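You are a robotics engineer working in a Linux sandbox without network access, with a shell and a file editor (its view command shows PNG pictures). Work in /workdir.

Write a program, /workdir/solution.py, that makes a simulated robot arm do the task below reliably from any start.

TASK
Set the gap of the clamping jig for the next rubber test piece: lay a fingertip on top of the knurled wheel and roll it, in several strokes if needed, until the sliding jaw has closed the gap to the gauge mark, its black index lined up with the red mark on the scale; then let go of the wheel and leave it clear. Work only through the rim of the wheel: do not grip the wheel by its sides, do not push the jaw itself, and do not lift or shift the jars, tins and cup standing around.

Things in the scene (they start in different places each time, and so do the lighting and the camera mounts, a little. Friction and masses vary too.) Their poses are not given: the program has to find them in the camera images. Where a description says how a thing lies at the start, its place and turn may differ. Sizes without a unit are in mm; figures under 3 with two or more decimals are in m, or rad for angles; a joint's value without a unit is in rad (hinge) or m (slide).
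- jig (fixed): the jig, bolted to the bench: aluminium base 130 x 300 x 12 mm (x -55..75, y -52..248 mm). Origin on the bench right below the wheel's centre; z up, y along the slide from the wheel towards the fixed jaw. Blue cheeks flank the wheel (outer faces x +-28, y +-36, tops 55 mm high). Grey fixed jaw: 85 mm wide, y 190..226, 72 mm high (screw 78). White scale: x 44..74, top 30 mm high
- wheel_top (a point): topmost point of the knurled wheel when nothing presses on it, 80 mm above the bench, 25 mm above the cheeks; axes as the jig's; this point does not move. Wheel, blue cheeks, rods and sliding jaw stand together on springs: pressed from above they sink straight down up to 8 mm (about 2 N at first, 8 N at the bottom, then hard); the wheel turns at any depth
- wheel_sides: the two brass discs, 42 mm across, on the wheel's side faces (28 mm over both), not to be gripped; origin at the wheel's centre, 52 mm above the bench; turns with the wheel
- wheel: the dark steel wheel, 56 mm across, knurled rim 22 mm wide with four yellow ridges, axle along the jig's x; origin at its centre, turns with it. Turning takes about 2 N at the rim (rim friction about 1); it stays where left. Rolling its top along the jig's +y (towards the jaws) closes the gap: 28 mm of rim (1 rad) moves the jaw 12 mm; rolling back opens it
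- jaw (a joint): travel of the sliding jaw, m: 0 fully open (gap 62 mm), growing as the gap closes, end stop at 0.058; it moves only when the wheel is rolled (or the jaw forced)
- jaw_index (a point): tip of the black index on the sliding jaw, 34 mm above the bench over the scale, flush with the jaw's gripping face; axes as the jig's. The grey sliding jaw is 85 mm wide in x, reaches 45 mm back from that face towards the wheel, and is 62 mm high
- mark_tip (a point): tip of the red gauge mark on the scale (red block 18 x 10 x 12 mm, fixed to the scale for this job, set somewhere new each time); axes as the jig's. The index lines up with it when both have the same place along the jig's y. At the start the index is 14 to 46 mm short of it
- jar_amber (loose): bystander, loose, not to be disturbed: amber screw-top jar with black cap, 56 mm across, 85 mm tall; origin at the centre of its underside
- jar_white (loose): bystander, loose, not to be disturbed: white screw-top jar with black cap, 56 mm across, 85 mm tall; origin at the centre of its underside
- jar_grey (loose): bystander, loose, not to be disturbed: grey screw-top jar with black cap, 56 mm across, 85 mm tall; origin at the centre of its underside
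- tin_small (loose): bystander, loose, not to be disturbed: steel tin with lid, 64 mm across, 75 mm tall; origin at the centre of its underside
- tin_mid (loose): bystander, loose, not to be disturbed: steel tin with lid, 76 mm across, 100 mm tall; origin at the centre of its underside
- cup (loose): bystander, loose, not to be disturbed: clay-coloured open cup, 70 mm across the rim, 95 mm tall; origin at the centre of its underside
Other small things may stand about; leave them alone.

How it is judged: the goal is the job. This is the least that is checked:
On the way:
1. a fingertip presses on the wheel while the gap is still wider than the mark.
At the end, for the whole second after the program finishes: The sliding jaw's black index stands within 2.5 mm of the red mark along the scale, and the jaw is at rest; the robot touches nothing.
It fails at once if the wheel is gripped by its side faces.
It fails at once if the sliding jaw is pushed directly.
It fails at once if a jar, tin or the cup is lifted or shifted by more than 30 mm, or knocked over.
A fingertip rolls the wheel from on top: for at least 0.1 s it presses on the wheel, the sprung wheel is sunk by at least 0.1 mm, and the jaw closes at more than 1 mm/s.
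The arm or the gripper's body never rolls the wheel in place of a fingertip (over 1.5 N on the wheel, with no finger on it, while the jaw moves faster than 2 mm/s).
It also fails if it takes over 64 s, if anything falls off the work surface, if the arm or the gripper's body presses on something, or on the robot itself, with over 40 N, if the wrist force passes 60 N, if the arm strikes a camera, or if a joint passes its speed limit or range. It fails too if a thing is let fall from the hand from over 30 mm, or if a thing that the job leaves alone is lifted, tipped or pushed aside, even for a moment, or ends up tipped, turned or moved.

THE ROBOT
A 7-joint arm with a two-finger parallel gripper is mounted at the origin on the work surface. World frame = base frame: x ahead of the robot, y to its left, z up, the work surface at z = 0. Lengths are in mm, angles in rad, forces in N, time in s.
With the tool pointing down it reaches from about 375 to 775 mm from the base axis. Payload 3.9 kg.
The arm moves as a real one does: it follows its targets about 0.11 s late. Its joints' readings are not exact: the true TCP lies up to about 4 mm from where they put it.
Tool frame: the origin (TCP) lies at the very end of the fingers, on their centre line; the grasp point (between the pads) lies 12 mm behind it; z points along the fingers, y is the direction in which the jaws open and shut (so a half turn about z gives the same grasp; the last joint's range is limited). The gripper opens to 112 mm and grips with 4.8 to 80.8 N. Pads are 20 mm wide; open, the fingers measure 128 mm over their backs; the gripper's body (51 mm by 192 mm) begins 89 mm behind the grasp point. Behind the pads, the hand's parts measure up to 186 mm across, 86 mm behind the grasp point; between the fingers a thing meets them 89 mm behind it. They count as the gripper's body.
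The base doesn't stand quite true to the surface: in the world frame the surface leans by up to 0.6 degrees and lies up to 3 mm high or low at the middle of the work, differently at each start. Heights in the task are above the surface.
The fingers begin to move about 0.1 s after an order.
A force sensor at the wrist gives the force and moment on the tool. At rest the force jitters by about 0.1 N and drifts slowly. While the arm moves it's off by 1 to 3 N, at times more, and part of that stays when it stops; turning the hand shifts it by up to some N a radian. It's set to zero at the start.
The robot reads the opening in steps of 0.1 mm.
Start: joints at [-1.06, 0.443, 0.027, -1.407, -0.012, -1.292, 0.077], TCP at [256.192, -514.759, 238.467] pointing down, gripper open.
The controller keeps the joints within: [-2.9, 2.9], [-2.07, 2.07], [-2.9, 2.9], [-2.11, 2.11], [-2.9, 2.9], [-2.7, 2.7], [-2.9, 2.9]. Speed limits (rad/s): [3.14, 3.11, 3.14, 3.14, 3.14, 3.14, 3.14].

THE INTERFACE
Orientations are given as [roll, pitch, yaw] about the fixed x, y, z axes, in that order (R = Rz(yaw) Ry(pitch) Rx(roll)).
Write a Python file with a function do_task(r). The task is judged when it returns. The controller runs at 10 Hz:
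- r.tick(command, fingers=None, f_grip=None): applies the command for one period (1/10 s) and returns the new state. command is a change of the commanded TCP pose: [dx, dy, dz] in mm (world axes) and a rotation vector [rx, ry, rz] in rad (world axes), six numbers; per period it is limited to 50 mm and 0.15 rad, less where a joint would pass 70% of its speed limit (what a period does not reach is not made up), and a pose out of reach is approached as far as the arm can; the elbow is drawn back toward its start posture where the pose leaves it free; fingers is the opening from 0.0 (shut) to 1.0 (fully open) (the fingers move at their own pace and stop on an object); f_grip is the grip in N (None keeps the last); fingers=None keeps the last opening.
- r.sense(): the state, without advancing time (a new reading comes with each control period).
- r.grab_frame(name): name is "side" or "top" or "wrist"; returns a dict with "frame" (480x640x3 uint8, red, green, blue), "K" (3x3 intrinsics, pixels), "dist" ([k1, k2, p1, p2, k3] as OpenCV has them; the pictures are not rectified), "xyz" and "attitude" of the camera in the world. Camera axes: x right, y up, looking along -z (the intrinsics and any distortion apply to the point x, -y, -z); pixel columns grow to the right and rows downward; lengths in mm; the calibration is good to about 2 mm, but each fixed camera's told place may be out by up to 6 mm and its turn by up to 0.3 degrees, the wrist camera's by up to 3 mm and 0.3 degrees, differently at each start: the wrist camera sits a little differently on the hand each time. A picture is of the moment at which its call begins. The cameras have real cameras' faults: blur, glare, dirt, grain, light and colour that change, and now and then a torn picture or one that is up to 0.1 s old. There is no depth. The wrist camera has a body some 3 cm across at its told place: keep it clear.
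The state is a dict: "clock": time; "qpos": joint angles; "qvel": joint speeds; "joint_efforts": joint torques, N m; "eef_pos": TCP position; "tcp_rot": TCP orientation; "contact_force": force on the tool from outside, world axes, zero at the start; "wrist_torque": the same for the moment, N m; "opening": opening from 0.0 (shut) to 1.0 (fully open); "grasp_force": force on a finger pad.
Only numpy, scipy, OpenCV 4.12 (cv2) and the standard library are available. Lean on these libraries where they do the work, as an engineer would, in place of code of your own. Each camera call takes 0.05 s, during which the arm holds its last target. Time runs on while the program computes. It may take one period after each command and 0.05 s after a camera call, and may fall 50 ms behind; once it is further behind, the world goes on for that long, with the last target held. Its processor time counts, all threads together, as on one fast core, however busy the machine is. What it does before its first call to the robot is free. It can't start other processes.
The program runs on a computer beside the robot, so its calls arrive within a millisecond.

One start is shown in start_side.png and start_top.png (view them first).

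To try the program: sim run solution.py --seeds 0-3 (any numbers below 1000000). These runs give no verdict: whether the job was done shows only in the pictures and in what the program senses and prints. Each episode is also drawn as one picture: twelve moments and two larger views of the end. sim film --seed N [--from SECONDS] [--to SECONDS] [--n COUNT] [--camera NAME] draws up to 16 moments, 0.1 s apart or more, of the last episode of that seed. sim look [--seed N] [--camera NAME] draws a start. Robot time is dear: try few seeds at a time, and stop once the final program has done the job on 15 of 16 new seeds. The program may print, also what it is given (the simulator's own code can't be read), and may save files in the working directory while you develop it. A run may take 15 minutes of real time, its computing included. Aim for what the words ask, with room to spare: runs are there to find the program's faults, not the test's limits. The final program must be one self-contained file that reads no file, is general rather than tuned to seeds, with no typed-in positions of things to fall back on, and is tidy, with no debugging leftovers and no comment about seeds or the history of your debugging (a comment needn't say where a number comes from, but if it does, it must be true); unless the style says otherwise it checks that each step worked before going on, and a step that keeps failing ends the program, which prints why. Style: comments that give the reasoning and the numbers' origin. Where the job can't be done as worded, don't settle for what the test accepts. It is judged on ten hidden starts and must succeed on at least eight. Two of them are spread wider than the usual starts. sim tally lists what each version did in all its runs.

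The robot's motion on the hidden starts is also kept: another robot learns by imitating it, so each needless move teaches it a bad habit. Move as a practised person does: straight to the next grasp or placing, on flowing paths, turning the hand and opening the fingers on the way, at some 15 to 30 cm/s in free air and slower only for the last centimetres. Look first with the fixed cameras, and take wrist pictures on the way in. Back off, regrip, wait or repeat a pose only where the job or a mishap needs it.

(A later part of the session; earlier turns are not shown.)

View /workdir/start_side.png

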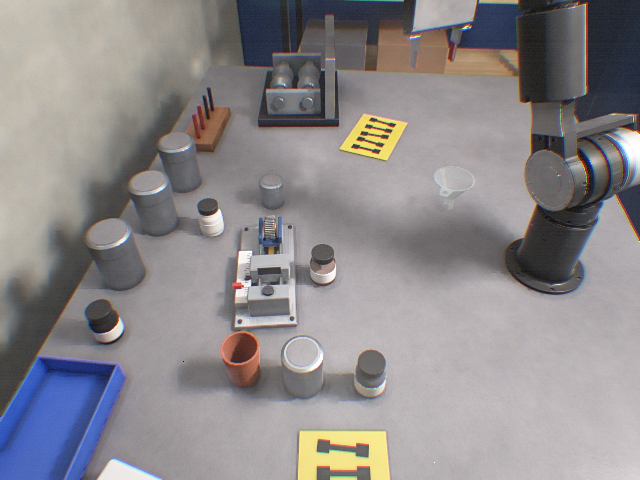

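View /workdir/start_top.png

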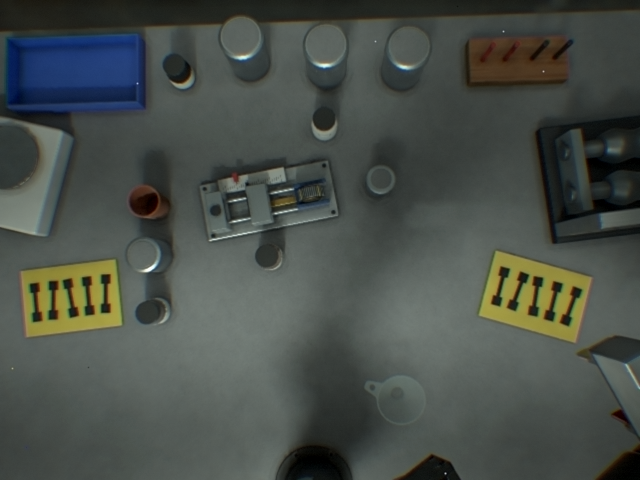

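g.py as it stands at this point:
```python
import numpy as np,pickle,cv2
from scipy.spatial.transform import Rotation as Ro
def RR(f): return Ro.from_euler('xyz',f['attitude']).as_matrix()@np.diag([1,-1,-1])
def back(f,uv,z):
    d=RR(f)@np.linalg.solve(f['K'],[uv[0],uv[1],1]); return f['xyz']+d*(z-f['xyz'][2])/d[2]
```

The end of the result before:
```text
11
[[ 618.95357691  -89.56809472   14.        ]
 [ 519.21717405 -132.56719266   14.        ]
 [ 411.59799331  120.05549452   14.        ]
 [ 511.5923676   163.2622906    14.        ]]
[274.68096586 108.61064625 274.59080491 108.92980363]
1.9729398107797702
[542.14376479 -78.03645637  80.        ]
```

```bash
cd /workdir; cat > p1.py <<'E'
import pickle, numpy as np
from scipy.spatial.transform import Rotation as Ro
def do_task(r):
    s=r.sense(); L=[]; Fr=[]
    st={'p':s['eef_pos'].copy(),'R':Ro.from_euler('xyz',s['tcp_rot'])}
    def go(p,R):
        s=r.tick(list(p-st['p'])+list((R*st['R'].inv()).as_rotvec()),fingers=0.0,f_grip=40); st['p']=p.copy(); st['R']=R; L.append((p.copy(),s)); return s
    a=1.973; ey=np.array([np.cos(a),np.sin(a),0]); ex=np.array([ey[1],-ey[0],0])
    O=np.array([569.08,-111.07,0])-10*ex+40*ey; print(O)
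    p0=st['p'].copy(); y0=s['tcp_rot'][2]; p1=O+[0,0,130]
    for k in range(1,31):
        u=k/30; u=u*u*(3-2*u)
        go(p0+(p1-p0)*u,Ro.from_euler('xyz',[np.pi,0,y0+(a-y0)*u]))
        if k>20: Fr.append((r.sense(),r.grab_frame('wrist')))
    R=st['R']
    for k in range(4): go(p1,R)
    Fr.append((r.sense(),r.grab_frame('wrist')))
    for z in np.linspace(130,90,6): go(O+[0,0,z],R)
    for k in range(4): go(O+[0,0,90],R)
    Fr.append((r.sense(),r.grab_frame('wrist')))
    T={n:r.grab_frame(n) for n in ('top','side')}
    for z in np.arange(90,72,-1.):
        s=go(O+[0,0,z],R); print(z,(s['eef_pos']-O).round(1),s['contact_force'].round(1))
        if s['contact_force'][2]>9: break
    for k in range(4):
        s=go(st['p'],R);print((s['eef_pos']-O).round(1),s['contact_force'].round(1))
    Fr.append((r.sense(),r.grab_frame('wrist')))
    p=st['p'].copy()
    for y in np.arange(0,24,2.):
        s=go(p+y*ey,R);d=s['eef_pos']-O;F=s['contact_force'];print(y,np.round([d@ex,d@ey,d[2],F@ex,F@ey,F[2]],1))
        Fr.append((r.sense(),r.grab_frame('wrist')))
    p=st['p'].copy()
    for k in range(8):
        s=go(p+[0,0,min(k,4)*5],R);print(s['contact_force'].round(1))
    Fr.append((r.sense(),r.grab_frame('wrist')))
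    print(s['qpos'])
    pickle.dump((L,Fr,T),open('p1.pkl','wb'))
E
sim run p1.py --seeds 1; python3 -c "
from g import *
L,Fr,T=pickle.load(open('p1.pkl','rb'))
for p,s in L[:45]: print(round(s['clock'],2),p.round(1),(s['eef_pos']-p).round(1),s['contact_force'].round(1))
I=[Fr[i][1]['frame'] for i in (4,10,11,-1)]+[T[n]['frame'] for n in T]
cv2.imwrite('m.png',np.vstack([np.hstack(I[k:k+2]) for k in (0,2,4)])[...,::-1])"
```

View /workdir/m.png

```text
seed 1: ran (11.2 s)
  peaks (forces smoothed over 0.04 s; joint_speed as a share of its limit): {'wrist_N': 18.09, 'joint_speed': 0.29}
  printed:
    [544.22010942 -78.17644682   0.        ]
    90.0 [-0.6 -0.1 90.3] [-6.2  9.1  0.1]
    89.0 [-0.1 -0.2 90.3] [-6.1  8.9  0.3]
    88.0 [-0.  -0.5 89.6] [-6.3  8.8  0. ]
    87.0 [-0.  -0.4 88.5] [-6.2  8.8  0.2]
    86.0 [ 0.  -0.3 87.5] [-6.3  9.2 -0. ]
    85.0 [ 0.1 -0.3 86.5] [-6.4  8.9 -0. ]
    84.0 [ 0.1 -0.3 85.6] [-6.2  8.9  0.1]
    83.0 [ 0.1 -0.3 84.6] [-6.4  9.   0.1]
    82.0 [ 0.1 -0.3 83.6] [-6.7  8.7  0.2]
    81.0 [ 0.1 -0.4 82.6] [-6.3  9.1  0.2]
    80.0 [ 0.1 -0.4 81.6] [-6.5  9.2  0.1]
    79.0 [ 0.1 -0.4 80.6] [-6.3  9.  -0.2]
    78.0 [ 0.1 -0.4 79.6] [-6.4  9.2  0.2]
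    77.0 [ 0.1 -0.3 78.6] [-6.2  8.8  0. ]
    76.0 [ 0.1 -0.4 77.8] [-6.8  9.4  2.6]
    75.0 [ 0.1 -0.4 76.9] [-7.3  9.   3.6]
    74.0 [ 0.1 -0.4 76.2] [-8.9 10.6 12.3]
    [ 0.2 -0.4 76.1] [-9.9 10.9 15.9]
    [ 0.2 -0.4 76.1] [-9.9 10.9 15.4]
    [ 0.2 -0.4 76.1] [-9.9 10.8 15.2]
    [ 0.2 -0.4 76.2] [-10.1  10.8  15.4]
    0.0 [-0.  -0.5 76.1 -5.3 13.8 15.4]
    2.0 [ 0.1 -0.4 76.2 -5.4 12.2 14.8]
    4.0 [ 0.2 -0.3 76.3 -6.8  8.6 10. ]
    6.0 [ 0.2  0.7 76.4 -8.6  8.4  8. ]
    8.0 [ 0.4  2.4 76.2 -8.4  8.3 10.5]
    10.0 [ 0.4  4.3 75.9 -9.1  9.1 14.7]
    12.0 [ 0.4  6.6 75.4 -9.2 10.5 16.7]
    14.0 [ 0.4  9.5 74.7 -8.4 11.6 15.8]
    16.0 [ 0.4 12.3 73.9 -7.8 12.4 11.2]
    18.0 [ 0.4 14.5 73.2 -6.8 11.2  6.1]
    20.0 [ 1.3 16.6 72.4 -3.5  9.8  3.4]
    22.0 [ 1.1 19.7 72.6 -2.3 10.5 -0.3]
    [-6.1  8.9  0.2]
    [-5.9  9.  -0.2]
    [-6.9  8.6 -0.4]
    [-6.5  9.3 -0.2]
    [-5.9  9.4  0.2]
    [-6.   8.7  0.5]
    [-6.1  9.   0.2]
    [-6.3  9.   0.1]
    [-0.06475045  0.50895676  0.03811036 -1.71578336 -0.02186009 -0.91647311
     -1.97821449]
seed 1 drawn, picture: /workdir/pics/film_13_1.png
1 run
0.1 [ 257.  -513.   237.5] [-1.  -1.4  0.4] [ 0.1  0.  -0. ]
0.2 [ 259.8 -508.9  236.4] [-3.6 -5.7  1.7] [ 0.  -0.5  0.2]
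0.3 [ 264.1 -502.2  234.8] [-6.  -8.6  2.4] [-0.3 -0.1  0.3]
0.4 [ 270.1 -493.2  232.6] [ -6.9 -10.1   2.8] [ 0.3 -0.1  0.8]
0.5 [ 277.4 -482.1  229.8] [ -7.9 -12.1   3.5] [0.3 1.3 0.7]
0.6 [ 286.  -469.   226.6] [ -9.2 -14.1   4.1] [0.7 1.  0. ]
0.7 [ 295.8 -454.2  222.9] [-10.3 -16.    4.6] [ 1.3  0.9 -1.1]
0.8 [ 306.6 -437.9  218.9] [-11.3 -17.6   5. ] [1.  0.9 0.3]
0.9 [ 318.3 -420.2  214.5] [-12.1 -19.    5.4] [1.5 2.5 0. ]
1.0 [ 330.8 -401.3  209.9] [-12.8 -20.3   5.8] [1.9 2.3 1.1]
1.1 [ 343.9 -381.5  205. ] [-13.4 -21.3   6.1] [ 0.7  3.6 -0.1]
1.2 [ 357.5 -360.9  199.9] [-13.9 -22.1   6.3] [ 2.1  4.3 -0.6]
1.3 [ 371.5 -339.7  194.6] [-14.2 -22.8   6.6] [1.5 5.2 1.7]
1.4 [ 385.8 -318.1  189.3] [-14.4 -23.2   6.7] [ 2.8  6.5 -0.5]
1.5 [ 400.2 -296.3  183.9] [-14.5 -23.5   6.8] [ 1.4  6.7 -0.3]
1.6 [ 414.5 -274.5  178.5] [-14.4 -23.5   6.9] [ 0.3  9.4 -1.5]
1.7 [ 428.8 -252.9  173.2] [-14.2 -23.5   7.4] [-0.4  7.4 -0.7]
1.8 [ 442.8 -231.7  168. ] [-13.7 -23.4   9.4] [-0.9  9.8  1.2]
1.9 [ 456.4 -211.1  162.9] [-12.8 -23.1  11. ] [-0.3  9.7  1.5]
2.0 [ 469.5 -191.3  158. ] [-12.2 -22.4  11.1] [-1.3  9.8 -0.7]
2.1 [ 482.  -172.4  153.3] [-11.7 -21.3  10.7] [-1.9 10.  -0.3]
2.25 [ 493.7 -154.7  148.9] [-11.  -16.2   8.3] [-1.9  9.6 -0.3]
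2.4 [ 504.5 -138.3  144.9] [-12.  -15.2   7.1] [-3.7  8.6  1.1]
2.55 [ 514.3 -123.5  141.2] [-11.  -14.    6.9] [-4.7  9.6 -0.6]
2.7 [ 522.9 -110.5  138. ] [ -9.9 -12.6   6.5] [-5.   8.5  0.7]
2.85 [530.2 -99.4 135.2] [ -8.8 -11.    6.1] [-5.2  9.   0. ]
3.0 [536.2 -90.4 133. ] [-7.1 -9.1  5.5] [-6.4  8.6 -0.2]
3.15 [540.5 -83.7 131.4] [-4.9 -6.2  4.3] [-5.9  8.8  0.4]
3.3 [543.3 -79.6 130.4] [-2.1 -1.3  2.7] [-6.1  9.4 -0.4]
3.45 [544.2 -78.2 130. ] [-0.7 -0.9  1.3] [-6.3  9.2  0.1]
3.6 [544.2 -78.2 130. ] [ 0.4 -1.2  0.9] [-6.   9.1 -0.6]
3.7 [544.2 -78.2 130. ] [ 0.3 -0.8  0.8] [-6.1  9.  -0.3]
3.8 [544.2 -78.2 130. ] [ 0.2 -0.9  0.8] [-6.   9.1 -0.3]
3.9 [544.2 -78.2 130. ] [ 0.1 -0.7  0.7] [-6.3  9.2 -0.2]
4.05 [544.2 -78.2 130. ] [ 0.1 -0.4  0.7] [-6.2  9.3 -0.2]
4.15 [544.2 -78.2 122. ] [ 0.7 -0.3  7.7] [-6.5  9.   0.5]
4.25 [544.2 -78.2 114. ] [ 3.1 -0.8 10.5] [-5.7  8.3  0.2]
4.35 [544.2 -78.2 106. ] [ 3.  -0.8 10. ] [-5.8  8.8  0.4]
4.45 [544.2 -78.2  98. ] [ 1.6 -0.5  9. ] [-6.4  8.8  0.2]
4.55 [544.2 -78.2  90. ] [ 1.  -0.4  8.6] [-5.3  9.   0.4]
4.65 [544.2 -78.2  90. ] [ 0.2 -0.3  1.5] [-5.8  8.5 -0.6]
4.75 [544.2 -78.2  90. ] [-0.7 -0.2 -0.3] [-6.   9.1  0. ]
4.85 [544.2 -78.2  90. ] [-1.8 -0.1 -0.5] [-5.8  9.1  0.2]
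4.95 [544.2 -78.2  90. ] [-2.4 -0.1 -0.4] [-6.3  8.8 -0.1]
5.2 [544.2 -78.2  90. ] [-0.6 -0.1  0.3] [-6.2  9.1  0.1]
```

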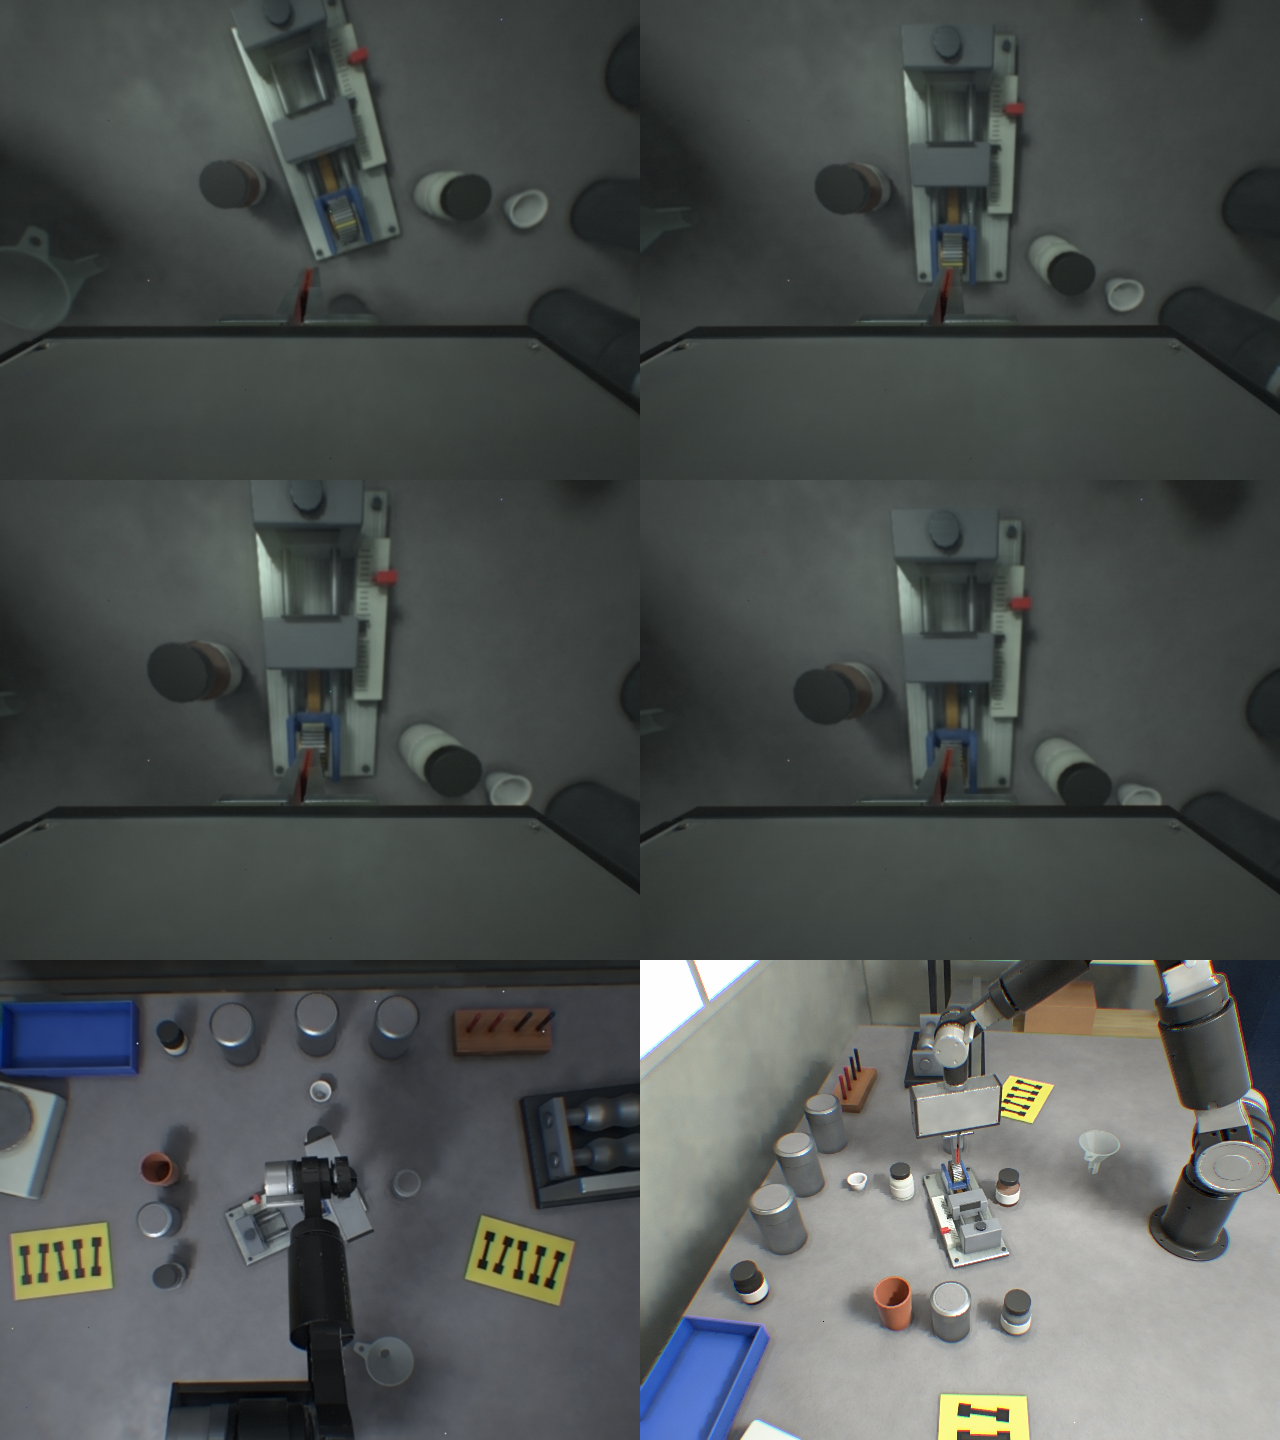

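```bash
cd /workdir; python3 -c "
from g import *
L,Fr,T=pickle.load(open('p1.pkl','rb'))
I=[cv2.resize(Fr[i][1]['frame'][40:330,250:410],None,fx=3,fy=3,interpolation=cv2.INTER_CUBIC) for i in (11,12,15,18,21,23)]
m=np.vstack([np.hstack(I[k:k+3]) for k in (0,3)])[...,::-1]
cv2.imwrite('m.png',cv2.convertScaleAbs(m,alpha=1.8))
for i in (10,11,12,23):
  s,f=Fr[i];R=Ro.from_euler('xyz',s['tcp_rot']).as_matrix();print(R.T@(f['xyz']-s['eef_pos']),Ro.from_matrix(R.T@RR(f)).as_euler('xyz'),s['tcp_rot'],s['opening'],s['grasp_force'])
"; sim film --seed 1 --from 6.5 --to 9.5 --n 12 --camera side
```

View /workdir/m.png

View /workdir/pics/film_13_1.png

```text
[  80.45526123    9.28026686 -190.87761758] [-2.59386514e-01 -1.86479007e-04  1.57148232e+00] [-3.14137545e+00 -4.67404839e-04  1.96082758e+00] 0.0035860838537020517 0.0
[  80.47438421    9.28285328 -190.86492386] [-2.59370213e-01 -2.42183090e-04  1.57138725e+00] [-3.13805124e+00 -2.85167714e-03  1.96076879e+00] 0.0035860838537020517 0.0
[  80.4865011     9.2706518  -190.85796779] [-2.59347517e-01 -2.43468213e-04  1.57138114e+00] [ 3.14154189e+00 -8.51645598e-04  1.96021932e+00] 0.0035860838537020517 7.648676410317421
[  80.48625758    9.29392481 -190.85549288] [-2.59353296e-01 -2.39951365e-04  1.57141750e+00] [-3.13972019e+00 -1.87112938e-03  1.96168764e+00] 0.0035860838537020517 1.2664318643510342
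picture: /workdir/pics/part_0_1.png
```

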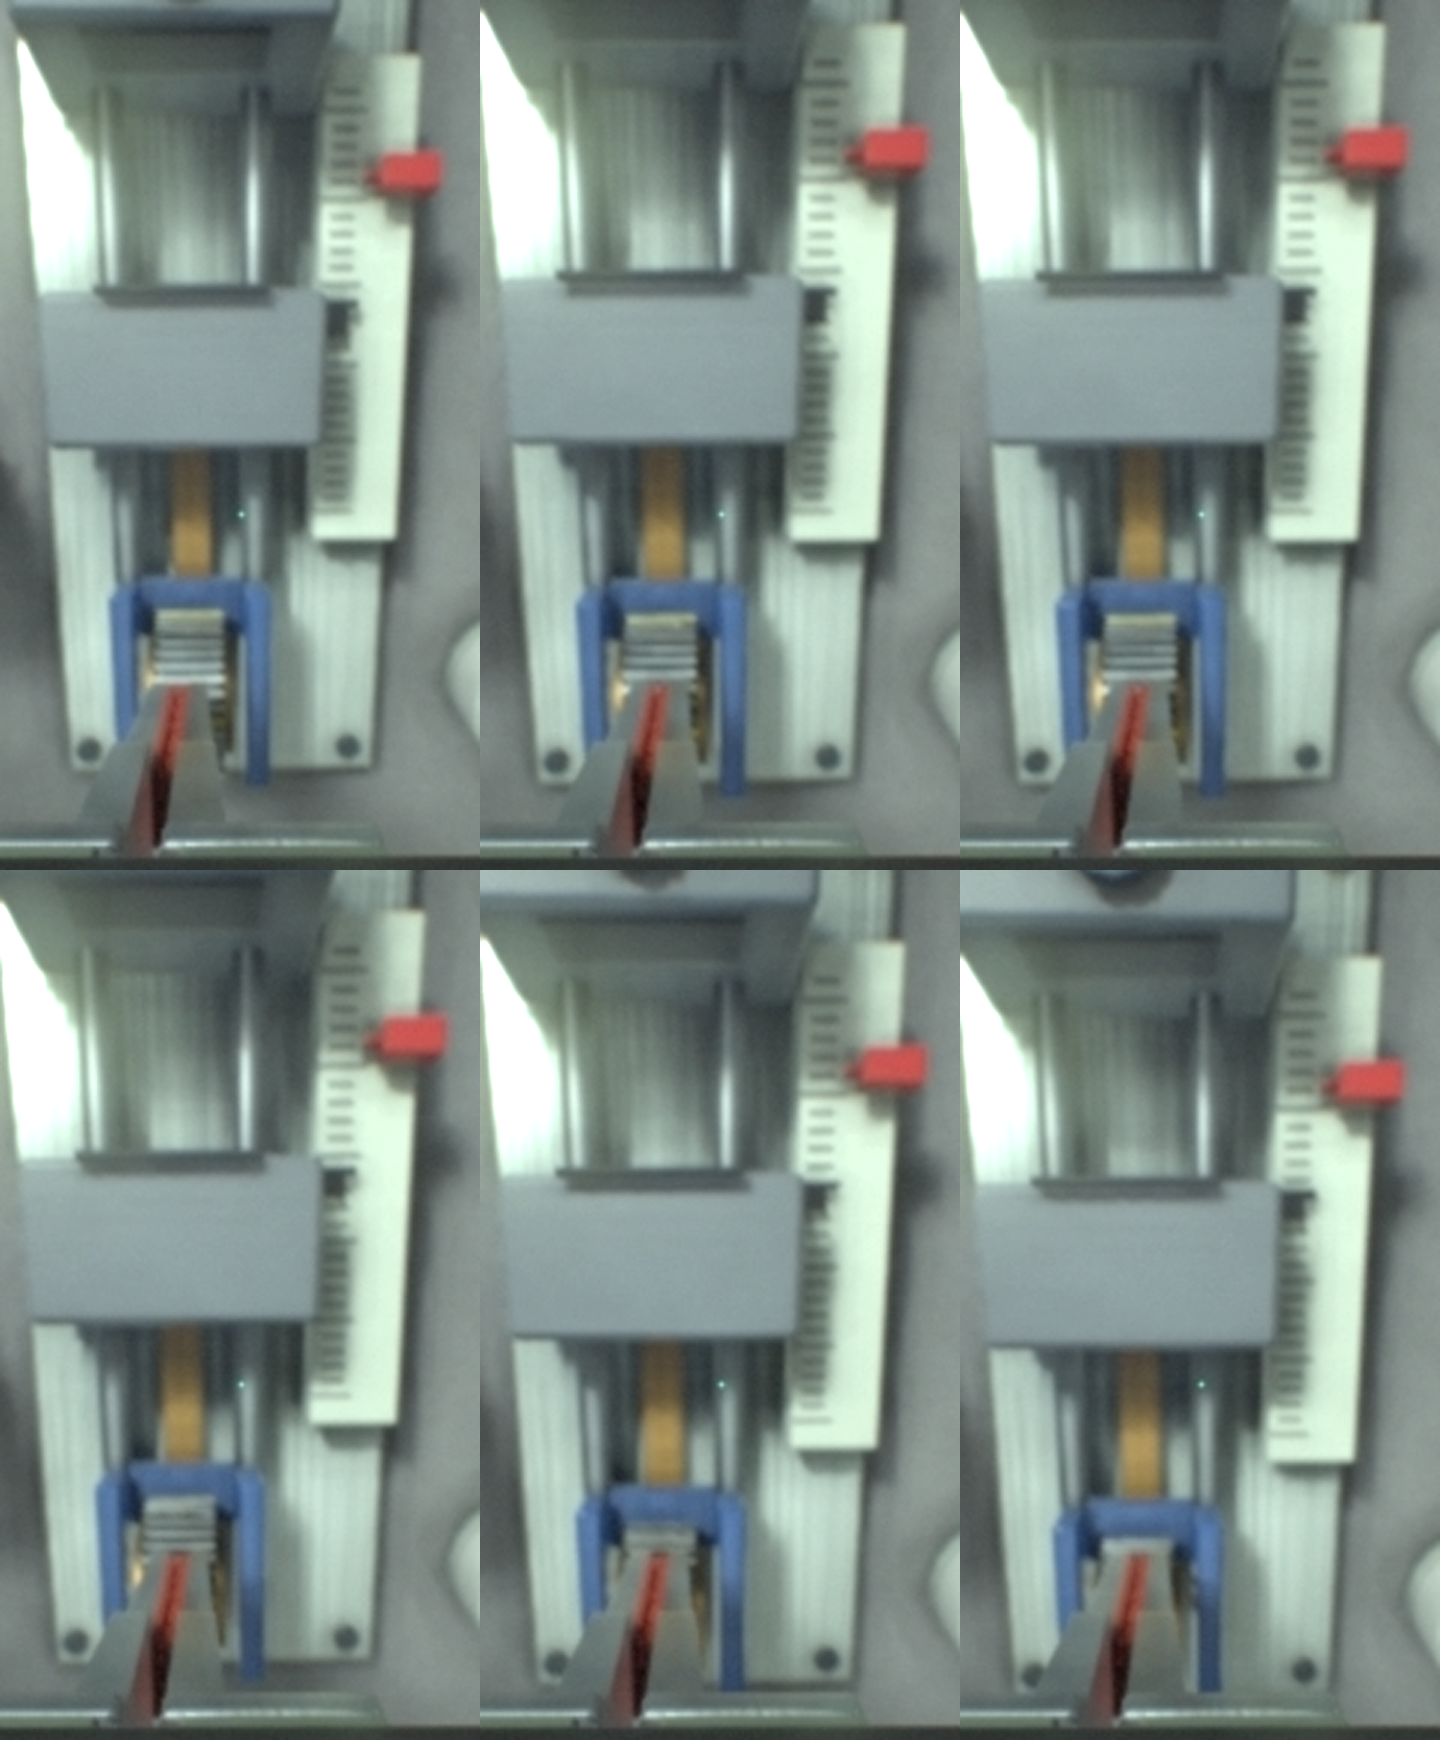

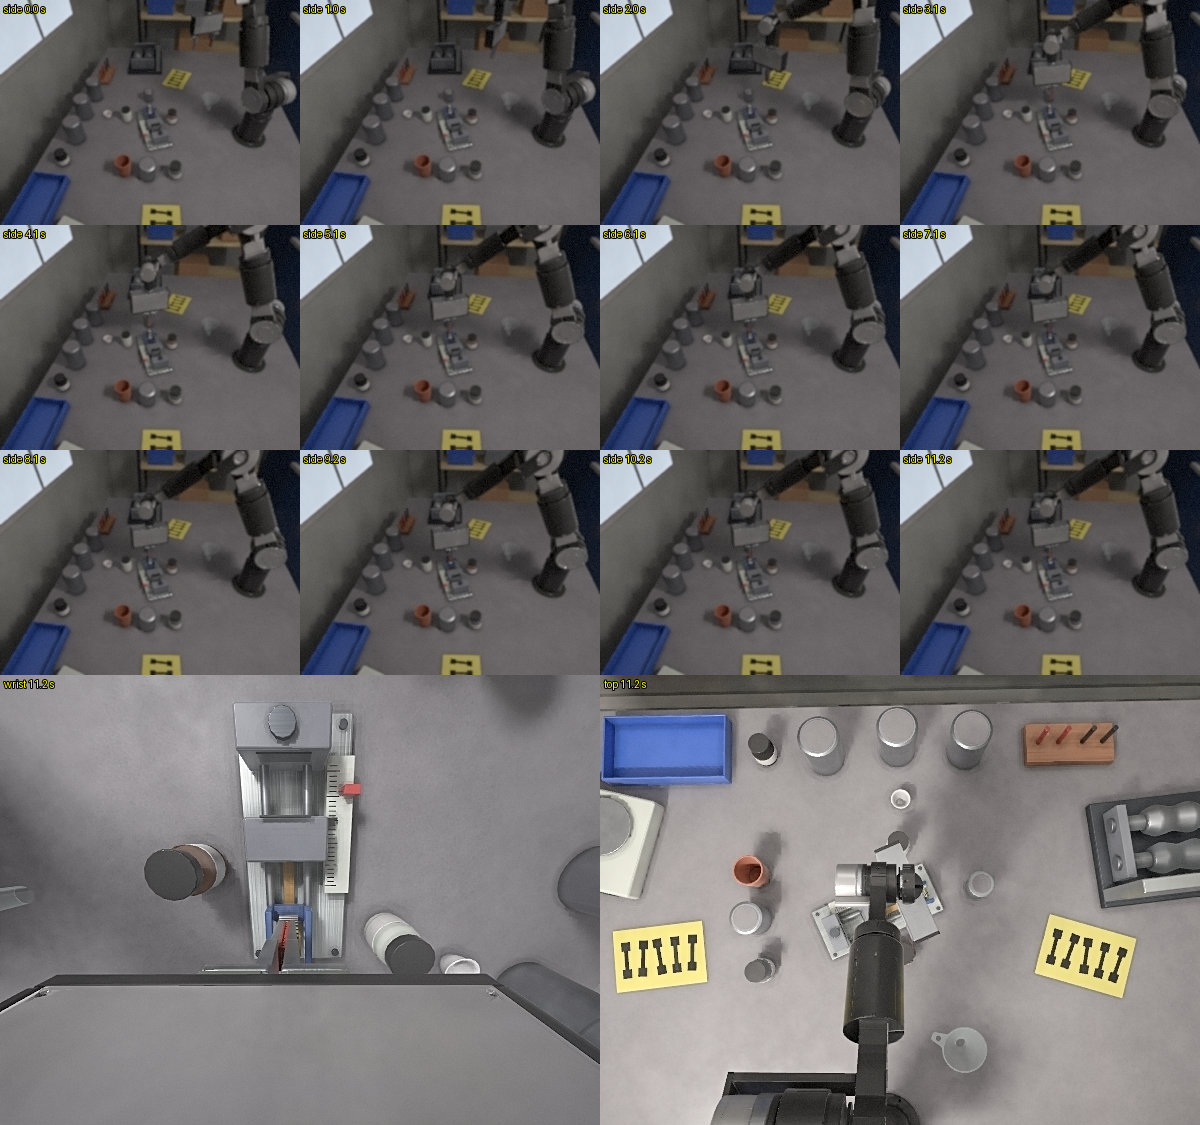

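```bash
cd /workdir; cat >> g.py <<'E'
def proj(f,P):
    q=(np.asarray(P,float)-f['xyz'])@RR(f); q=q@f['K'].T; return q[...,:2]/q[...,2:]
def rect(f,O,a,z,xr,yr,s):
    ey=np.array([np.cos(a),np.sin(a),0]); ex=np.array([ey[1],-ey[0],0])
    X,Y=np.meshgrid(np.arange(xr[0],xr[1],1/s),np.arange(yr[1],yr[0],-1/s))
    uv=proj(f,O+X[...,None]*ex+Y[...,None]*ey+[0,0,z]).astype(np.float32)
    return cv2.remap(f['frame'],uv[...,0],uv[...,1],cv2.INTER_CUBIC)
def grid(im,xr,yr,s,st=10):
    im=im.copy();o=im.copy()
    for x in range(-100,300,st):
        cv2.line(o,(int((x-xr[0])*s),0),(int((x-xr[0])*s),9999),(0,255,255) if x%50==0 else (0,90,255),1)
        cv2.line(o,(0,int((yr[1]-x)*s)),(9999,int((yr[1]-x)*s)),(0,255,255) if x%50==0 else (0,90,255),1)
    return cv2.addWeighted(im,.75,o,.25,0)
E
python3 -c "
from g import *
L,Fr,T=pickle.load(open('p1.pkl','rb'))
O=np.array([544.22,-78.18,0]);a=1.973;f=Fr[10][1];xr=(-70,90);yr=(-70,260)
I=[grid(cv2.convertScaleAbs(rect(f,O,a,z,xr,yr,3.5),alpha=1.7),xr,yr,3.5) for z in (12,30,55)]
cv2.imwrite('m.png',np.hstack(I)[...,::-1])
"
```

View /workdir/m.png

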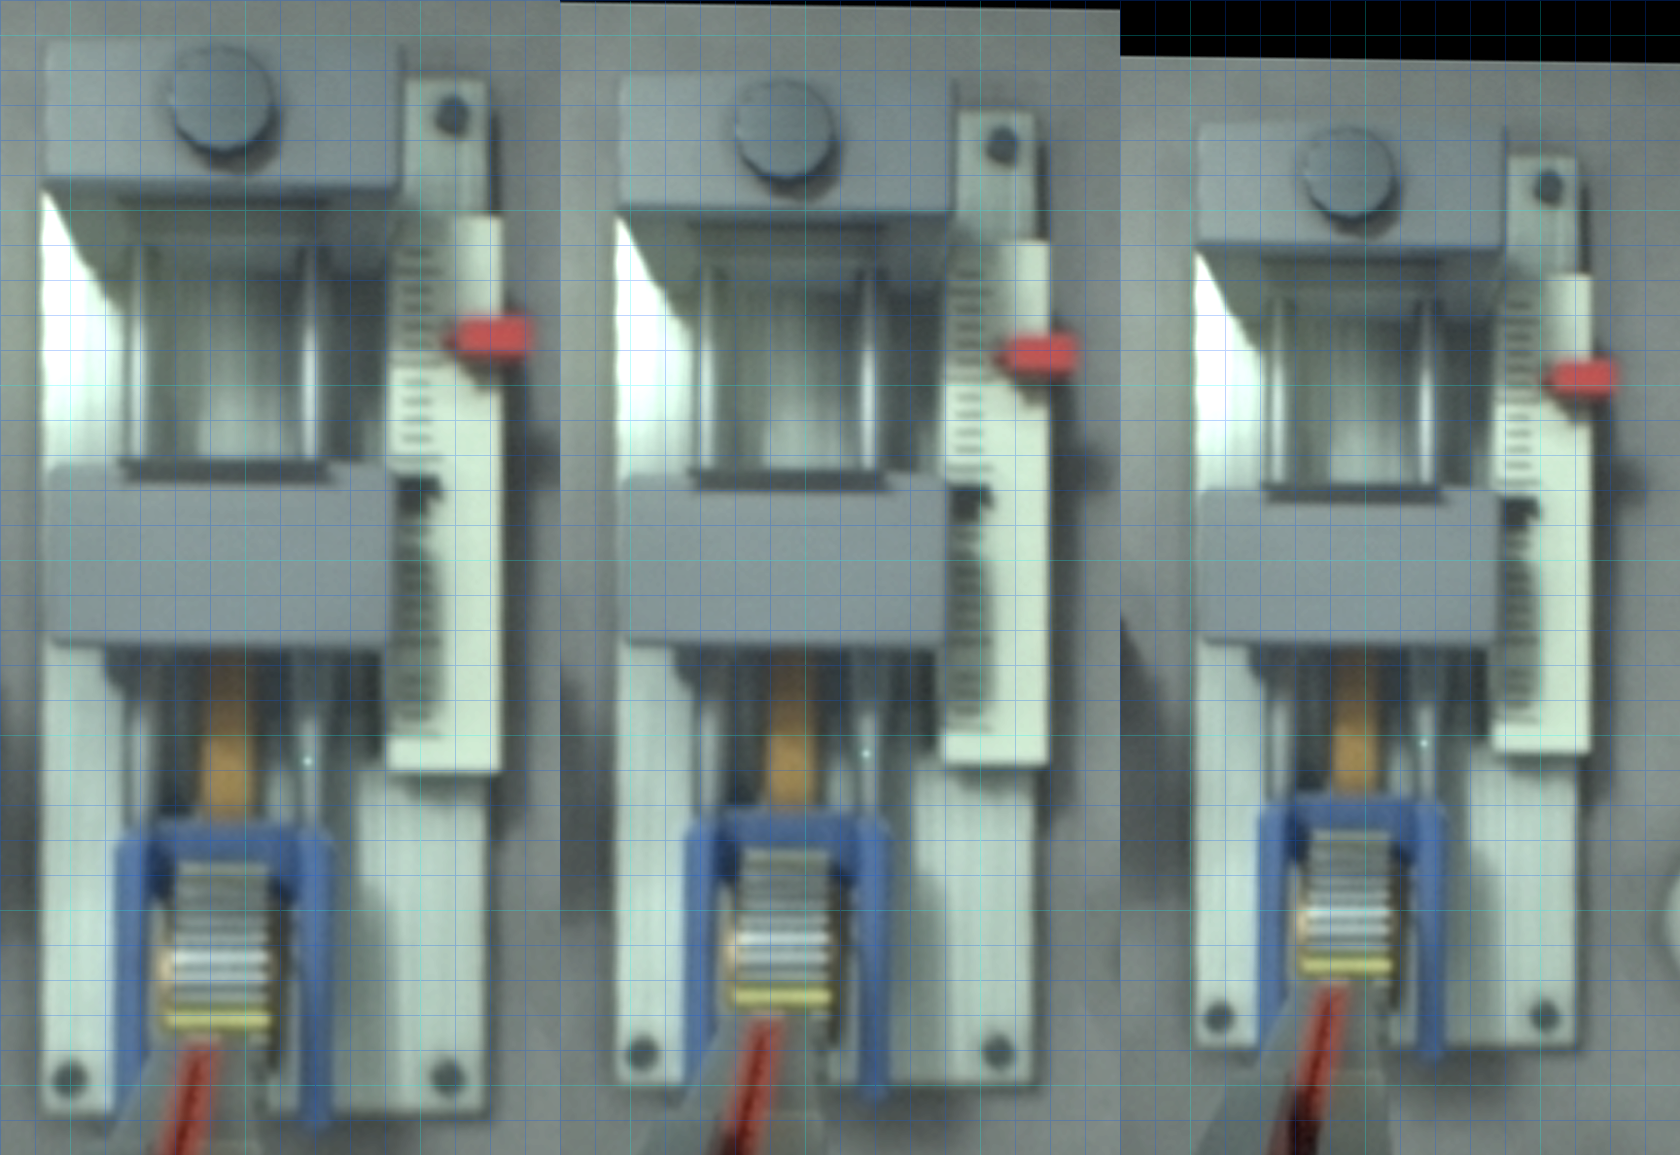

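```bash
cd /workdir; cat > top.py <<'E'
from g import *
import glob,time
BOLTS=np.array([[-45,-42,13],[65,-42,13],[65,238,13],[-45,238,13.]])
def axes(a): return np.array([[np.cos(a),-np.sin(a),0],[np.sin(a),np.cos(a),0],[0,0,1]])
def bal(fr):
    im=fr.astype(np.float32); return im/np.median(im[::8,::8].reshape(-1,3),0).astype(np.float32)
def find(f,dbg=False):
    im=cv2.GaussianBlur(bal(f['frame']),(0,0),0.8)
    blue=(im[...,2]-np.maximum(im[...,0],im[...,1]))/(im.max(2)+.15)
    m=cv2.morphologyEx((blue>0.18).astype(np.uint8),cv2.MORPH_CLOSE,np.ones((5,5),np.uint8))
    g=np.log(im.mean(2)+.1)
    dark=cv2.morphologyEx(g,cv2.MORPH_BLACKHAT,cv2.getStructuringElement(cv2.MORPH_ELLIPSE,(9,9)))
    n,lab,st,cen=cv2.connectedComponentsWithStats(m);out=[]
    for i in range(1,n):
        if st[i,4]<40 or max(st[i,2:4])>70: continue
        c=back(f,st[i,:2]+st[i,2:4]/2,50);c[2]=0
        A=np.radians(np.arange(0,360,1.)); d=np.mgrid[-14:15:2,-14:15:2,0:1].reshape(3,-1).T
        P=np.array([BOLTS@axes(a).T for a in A])[:,None]+(c+d)[None,:,None]
        uv=proj(f,P).astype(np.float32).reshape(len(A),-1,2)
        v=cv2.remap(dark,uv,None,cv2.INTER_LINEAR).reshape(len(A),-1,4)
        sc=np.sqrt(np.maximum(v,0)).mean(2);k,j=np.unravel_index(sc.argmax(),sc.shape)
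        far=np.abs((A-A[k]+np.pi)%(2*np.pi)-np.pi)>.15
        out.append((sc[k,j],sc[far].max(),c+d[j],A[k],v[k,j],d[j],st[i,2:]))
    out.sort(key=lambda o:-o[0])
    return out,dark
if __name__=='__main__':
  I=[]
  for p in sorted(glob.glob('d/start*')):
    s,F=pickle.load(open(p,'rb'));f=F['top'];t=time.time();o,dark=find(f);t=time.time()-t
    print(round(t,2),len(o),[np.round(x,2) for x in o[0]],[round(x[0],2) for x in o[1:]])
    O,a=o[0][2:4];Q=[]
    for uv in proj(f,O+BOLTS@axes(a).T):
        for _ in range(3):
            w=cv2.getRectSubPix(dark,(7,7),tuple(uv));w=np.maximum(w-.5*w.max(),0);yy,xx=np.mgrid[-3:4,-3:4];uv=uv+[(w*xx).sum()/w.sum(),(w*yy).sum()/w.sum()]
        Q.append(back(f,uv,13))
    Q=np.array(Q);print('   ',np.linalg.norm(Q-np.roll(Q,1,0),axis=1).round(1),f['K'][0,0],f['dist'],F['wrist']['K'][0,0],F['wrist']['dist'])
    I.append(rect(f,O,a+np.pi/2,13,(-90,110),(-80,280),1.5))
  cv2.imwrite('m.png',np.vstack([np.hstack(I[:6]),np.hstack(I[6:12])])[...,::-1])
E
python3 top.py
```

View /workdir/m.png

```text
0.09 3 [np.float32(0.64), np.float32(0.45), array([543.11, -77.9 ,   0.  ]), np.float64(0.4), array([0.51, 0.61, 0.3 , 0.26], dtype=float32), array([0, 0, 0]), array([ 36,  32, 273], dtype=int32)] [np.float32(0.48), np.float32(0.38)]
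    [274.6 107.6 274.8 107.9] 539.6 [0. 0. 0. 0. 0.] 233.65799011532127 [0. 0. 0. 0. 0.]
0.11 5 [np.float32(0.69), np.float32(0.45), array([ 548.45, -193.71,    0.  ]), np.float64(0.07), array([0.63, 0.53, 0.39, 0.41], dtype=float32), array([ 2, -2,  0]), array([ 34,  25, 270], dtype=int32)] [np.float32(0.38), np.float32(0.38), np.float32(0.33), np.float32(0.28)]
    [275.  107.7 275.2 108. ] 539.6 [0. 0. 0. 0. 0.] 233.65799011532127 [0. 0. 0. 0. 0.]
0.09 4 [np.float32(0.6), np.float32(0.39), array([ 496.02, -101.63,    0.  ]), np.float64(6.07), array([0.12, 0.21, 0.75, 0.51], dtype=float32), array([14, -6,  0]), array([ 31,  12, 142], dtype=int32)] [np.float32(0.53), np.float32(0.5), np.float32(0.36)]
    [274.6 107.5 274.9 107.4] 539.6 [0. 0. 0. 0. 0.] 233.65799011532127 [0. 0. 0. 0. 0.]
0.17 9 [np.float32(0.63), np.float32(0.55), array([ 606.44, -671.19,    0.  ]), np.float64(0.63), array([1.05, 0.38, 0.  , 0.66], dtype=float32), array([-12, -10,   0]), array([ 5, 16, 52], dtype=int32)] [np.float32(0.6), np.float32(0.58), np.float32(0.49), np.float32(0.47), np.float32(0.46), np.float32(0.46), np.float32(0.37), np.float32(0.37)]
    [285.6 113.  263.9 118.9] 539.6 [0. 0. 0. 0. 0.] 233.65799011532127 [0. 0. 0. 0. 0.]
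0.19 9 [np.float32(0.82), np.float32(0.67), array([ 582.69, -622.64,    0.  ]), np.float64(1.08), array([1.32, 0.24, 1.  , 0.41], dtype=float32), array([10,  2,  0]), array([ 5, 14, 54], dtype=int32)] [np.float32(0.81), np.float32(0.77), np.float32(0.57), np.float32(0.56), np.float32(0.5), np.float32(0.46), np.float32(0.39), np.float32(0.39)]
    [276.1 103.8 274.4 119.9] 539.6 [0. 0. 0. 0. 0.] 233.65799011532127 [0. 0. 0. 0. 0.]
0.22 10 [np.float32(0.64), np.float32(0.57), array([ 613.74, -672.53,    0.  ]), np.float64(0.63), array([0.62, 0.46, 0.03, 0.86], dtype=float32), array([-12,  -8,   0]), array([ 5, 16, 52], dtype=int32)] [np.float32(0.61), np.float32(0.57), np.float32(0.56), np.float32(0.55), np.float32(0.54), np.float32(0.52), np.float32(0.43), np.float32(0.39), np.float32(0.38)]
    [275.7 116.  271.3 118.1] 539.6 [0. 0. 0. 0. 0.] 233.65799011532127 [0. 0. 0. 0. 0.]
0.09 4 [np.float32(0.67), np.float32(0.6), array([ 592.89, -667.9 ,    0.  ]), np.float64(0.96), array([1.3 , 0.03, 0.38, 0.56], dtype=float32), array([ -2, -14,   0]), array([14,  7, 42], dtype=int32)] [np.float32(0.58), np.float32(0.45), np.float32(0.29)]
    [280.5 109.1 269.1 119.2] 539.6 [0. 0. 0. 0. 0.] 233.65799011532127 [0. 0. 0. 0. 0.]
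0.37 19 [np.float32(1.05), np.float32(0.61), array([ 620.79, -117.36,    0.  ]), np.float64(0.26), array([1.11, 0.93, 1.23, 1.16], dtype=float32), array([-12,  -8,   0]), array([ 33,  18, 157], dtype=int32)] [np.float32(0.78), np.float32(0.69), np.float32(0.68), np.float32(0.64), np.float32(0.62), np.float32(0.6), np.float32(0.6), np.float32(0.57), np.float32(0.56), np.float32(0.55), np.float32(0.54), np.float32(0.53), np.float32(0.51), np.float32(0.49), np.float32(0.41), np.float32(0.36), np.float32(0.35), np.float32(0.31)]
    [275.7 108.  275.8 107.9] 539.6 [0. 0. 0. 0. 0.] 233.65799011532127 [0. 0. 0. 0. 0.]
0.07 3 [np.float32(0.62), np.float32(0.43), array([ 645.78, -263.6 ,    0.  ]), np.float64(0.24), array([0.31, 0.28, 0.54, 0.43], dtype=float32), array([ 0, -4,  0]), array([ 34,  29, 255], dtype=int32)] [np.float32(0.48), np.float32(0.38)]
    [275.5 108.1 275.4 107.8] 539.6 [0. 0. 0. 0. 0.] 233.65799011532127 [0. 0. 0. 0. 0.]
0.05 2 [np.float32(0.65), np.float32(0.5), array([ 500.08, -188.84,    0.  ]), np.float64(5.97), array([0.44, 0.39, 0.39, 0.49], dtype=float32), array([ 0, -8,  0]), array([ 30,  31, 195], dtype=int32)] [np.float32(0.44)]
    [275.2 107.7 275.  108. ] 539.6 [0. 0. 0. 0. 0.] 233.65799011532127 [0. 0. 0. 0. 0.]
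Traceback (most recent call last):
  File "/workdir/top.py", line 30, in <module>
    print(round(t,2),len(o),[np.round(x,2) for x in o[0]],[round(x[0],2) for x in o[1:]])
                                                    ~^^^
IndexError: list index out of range
```

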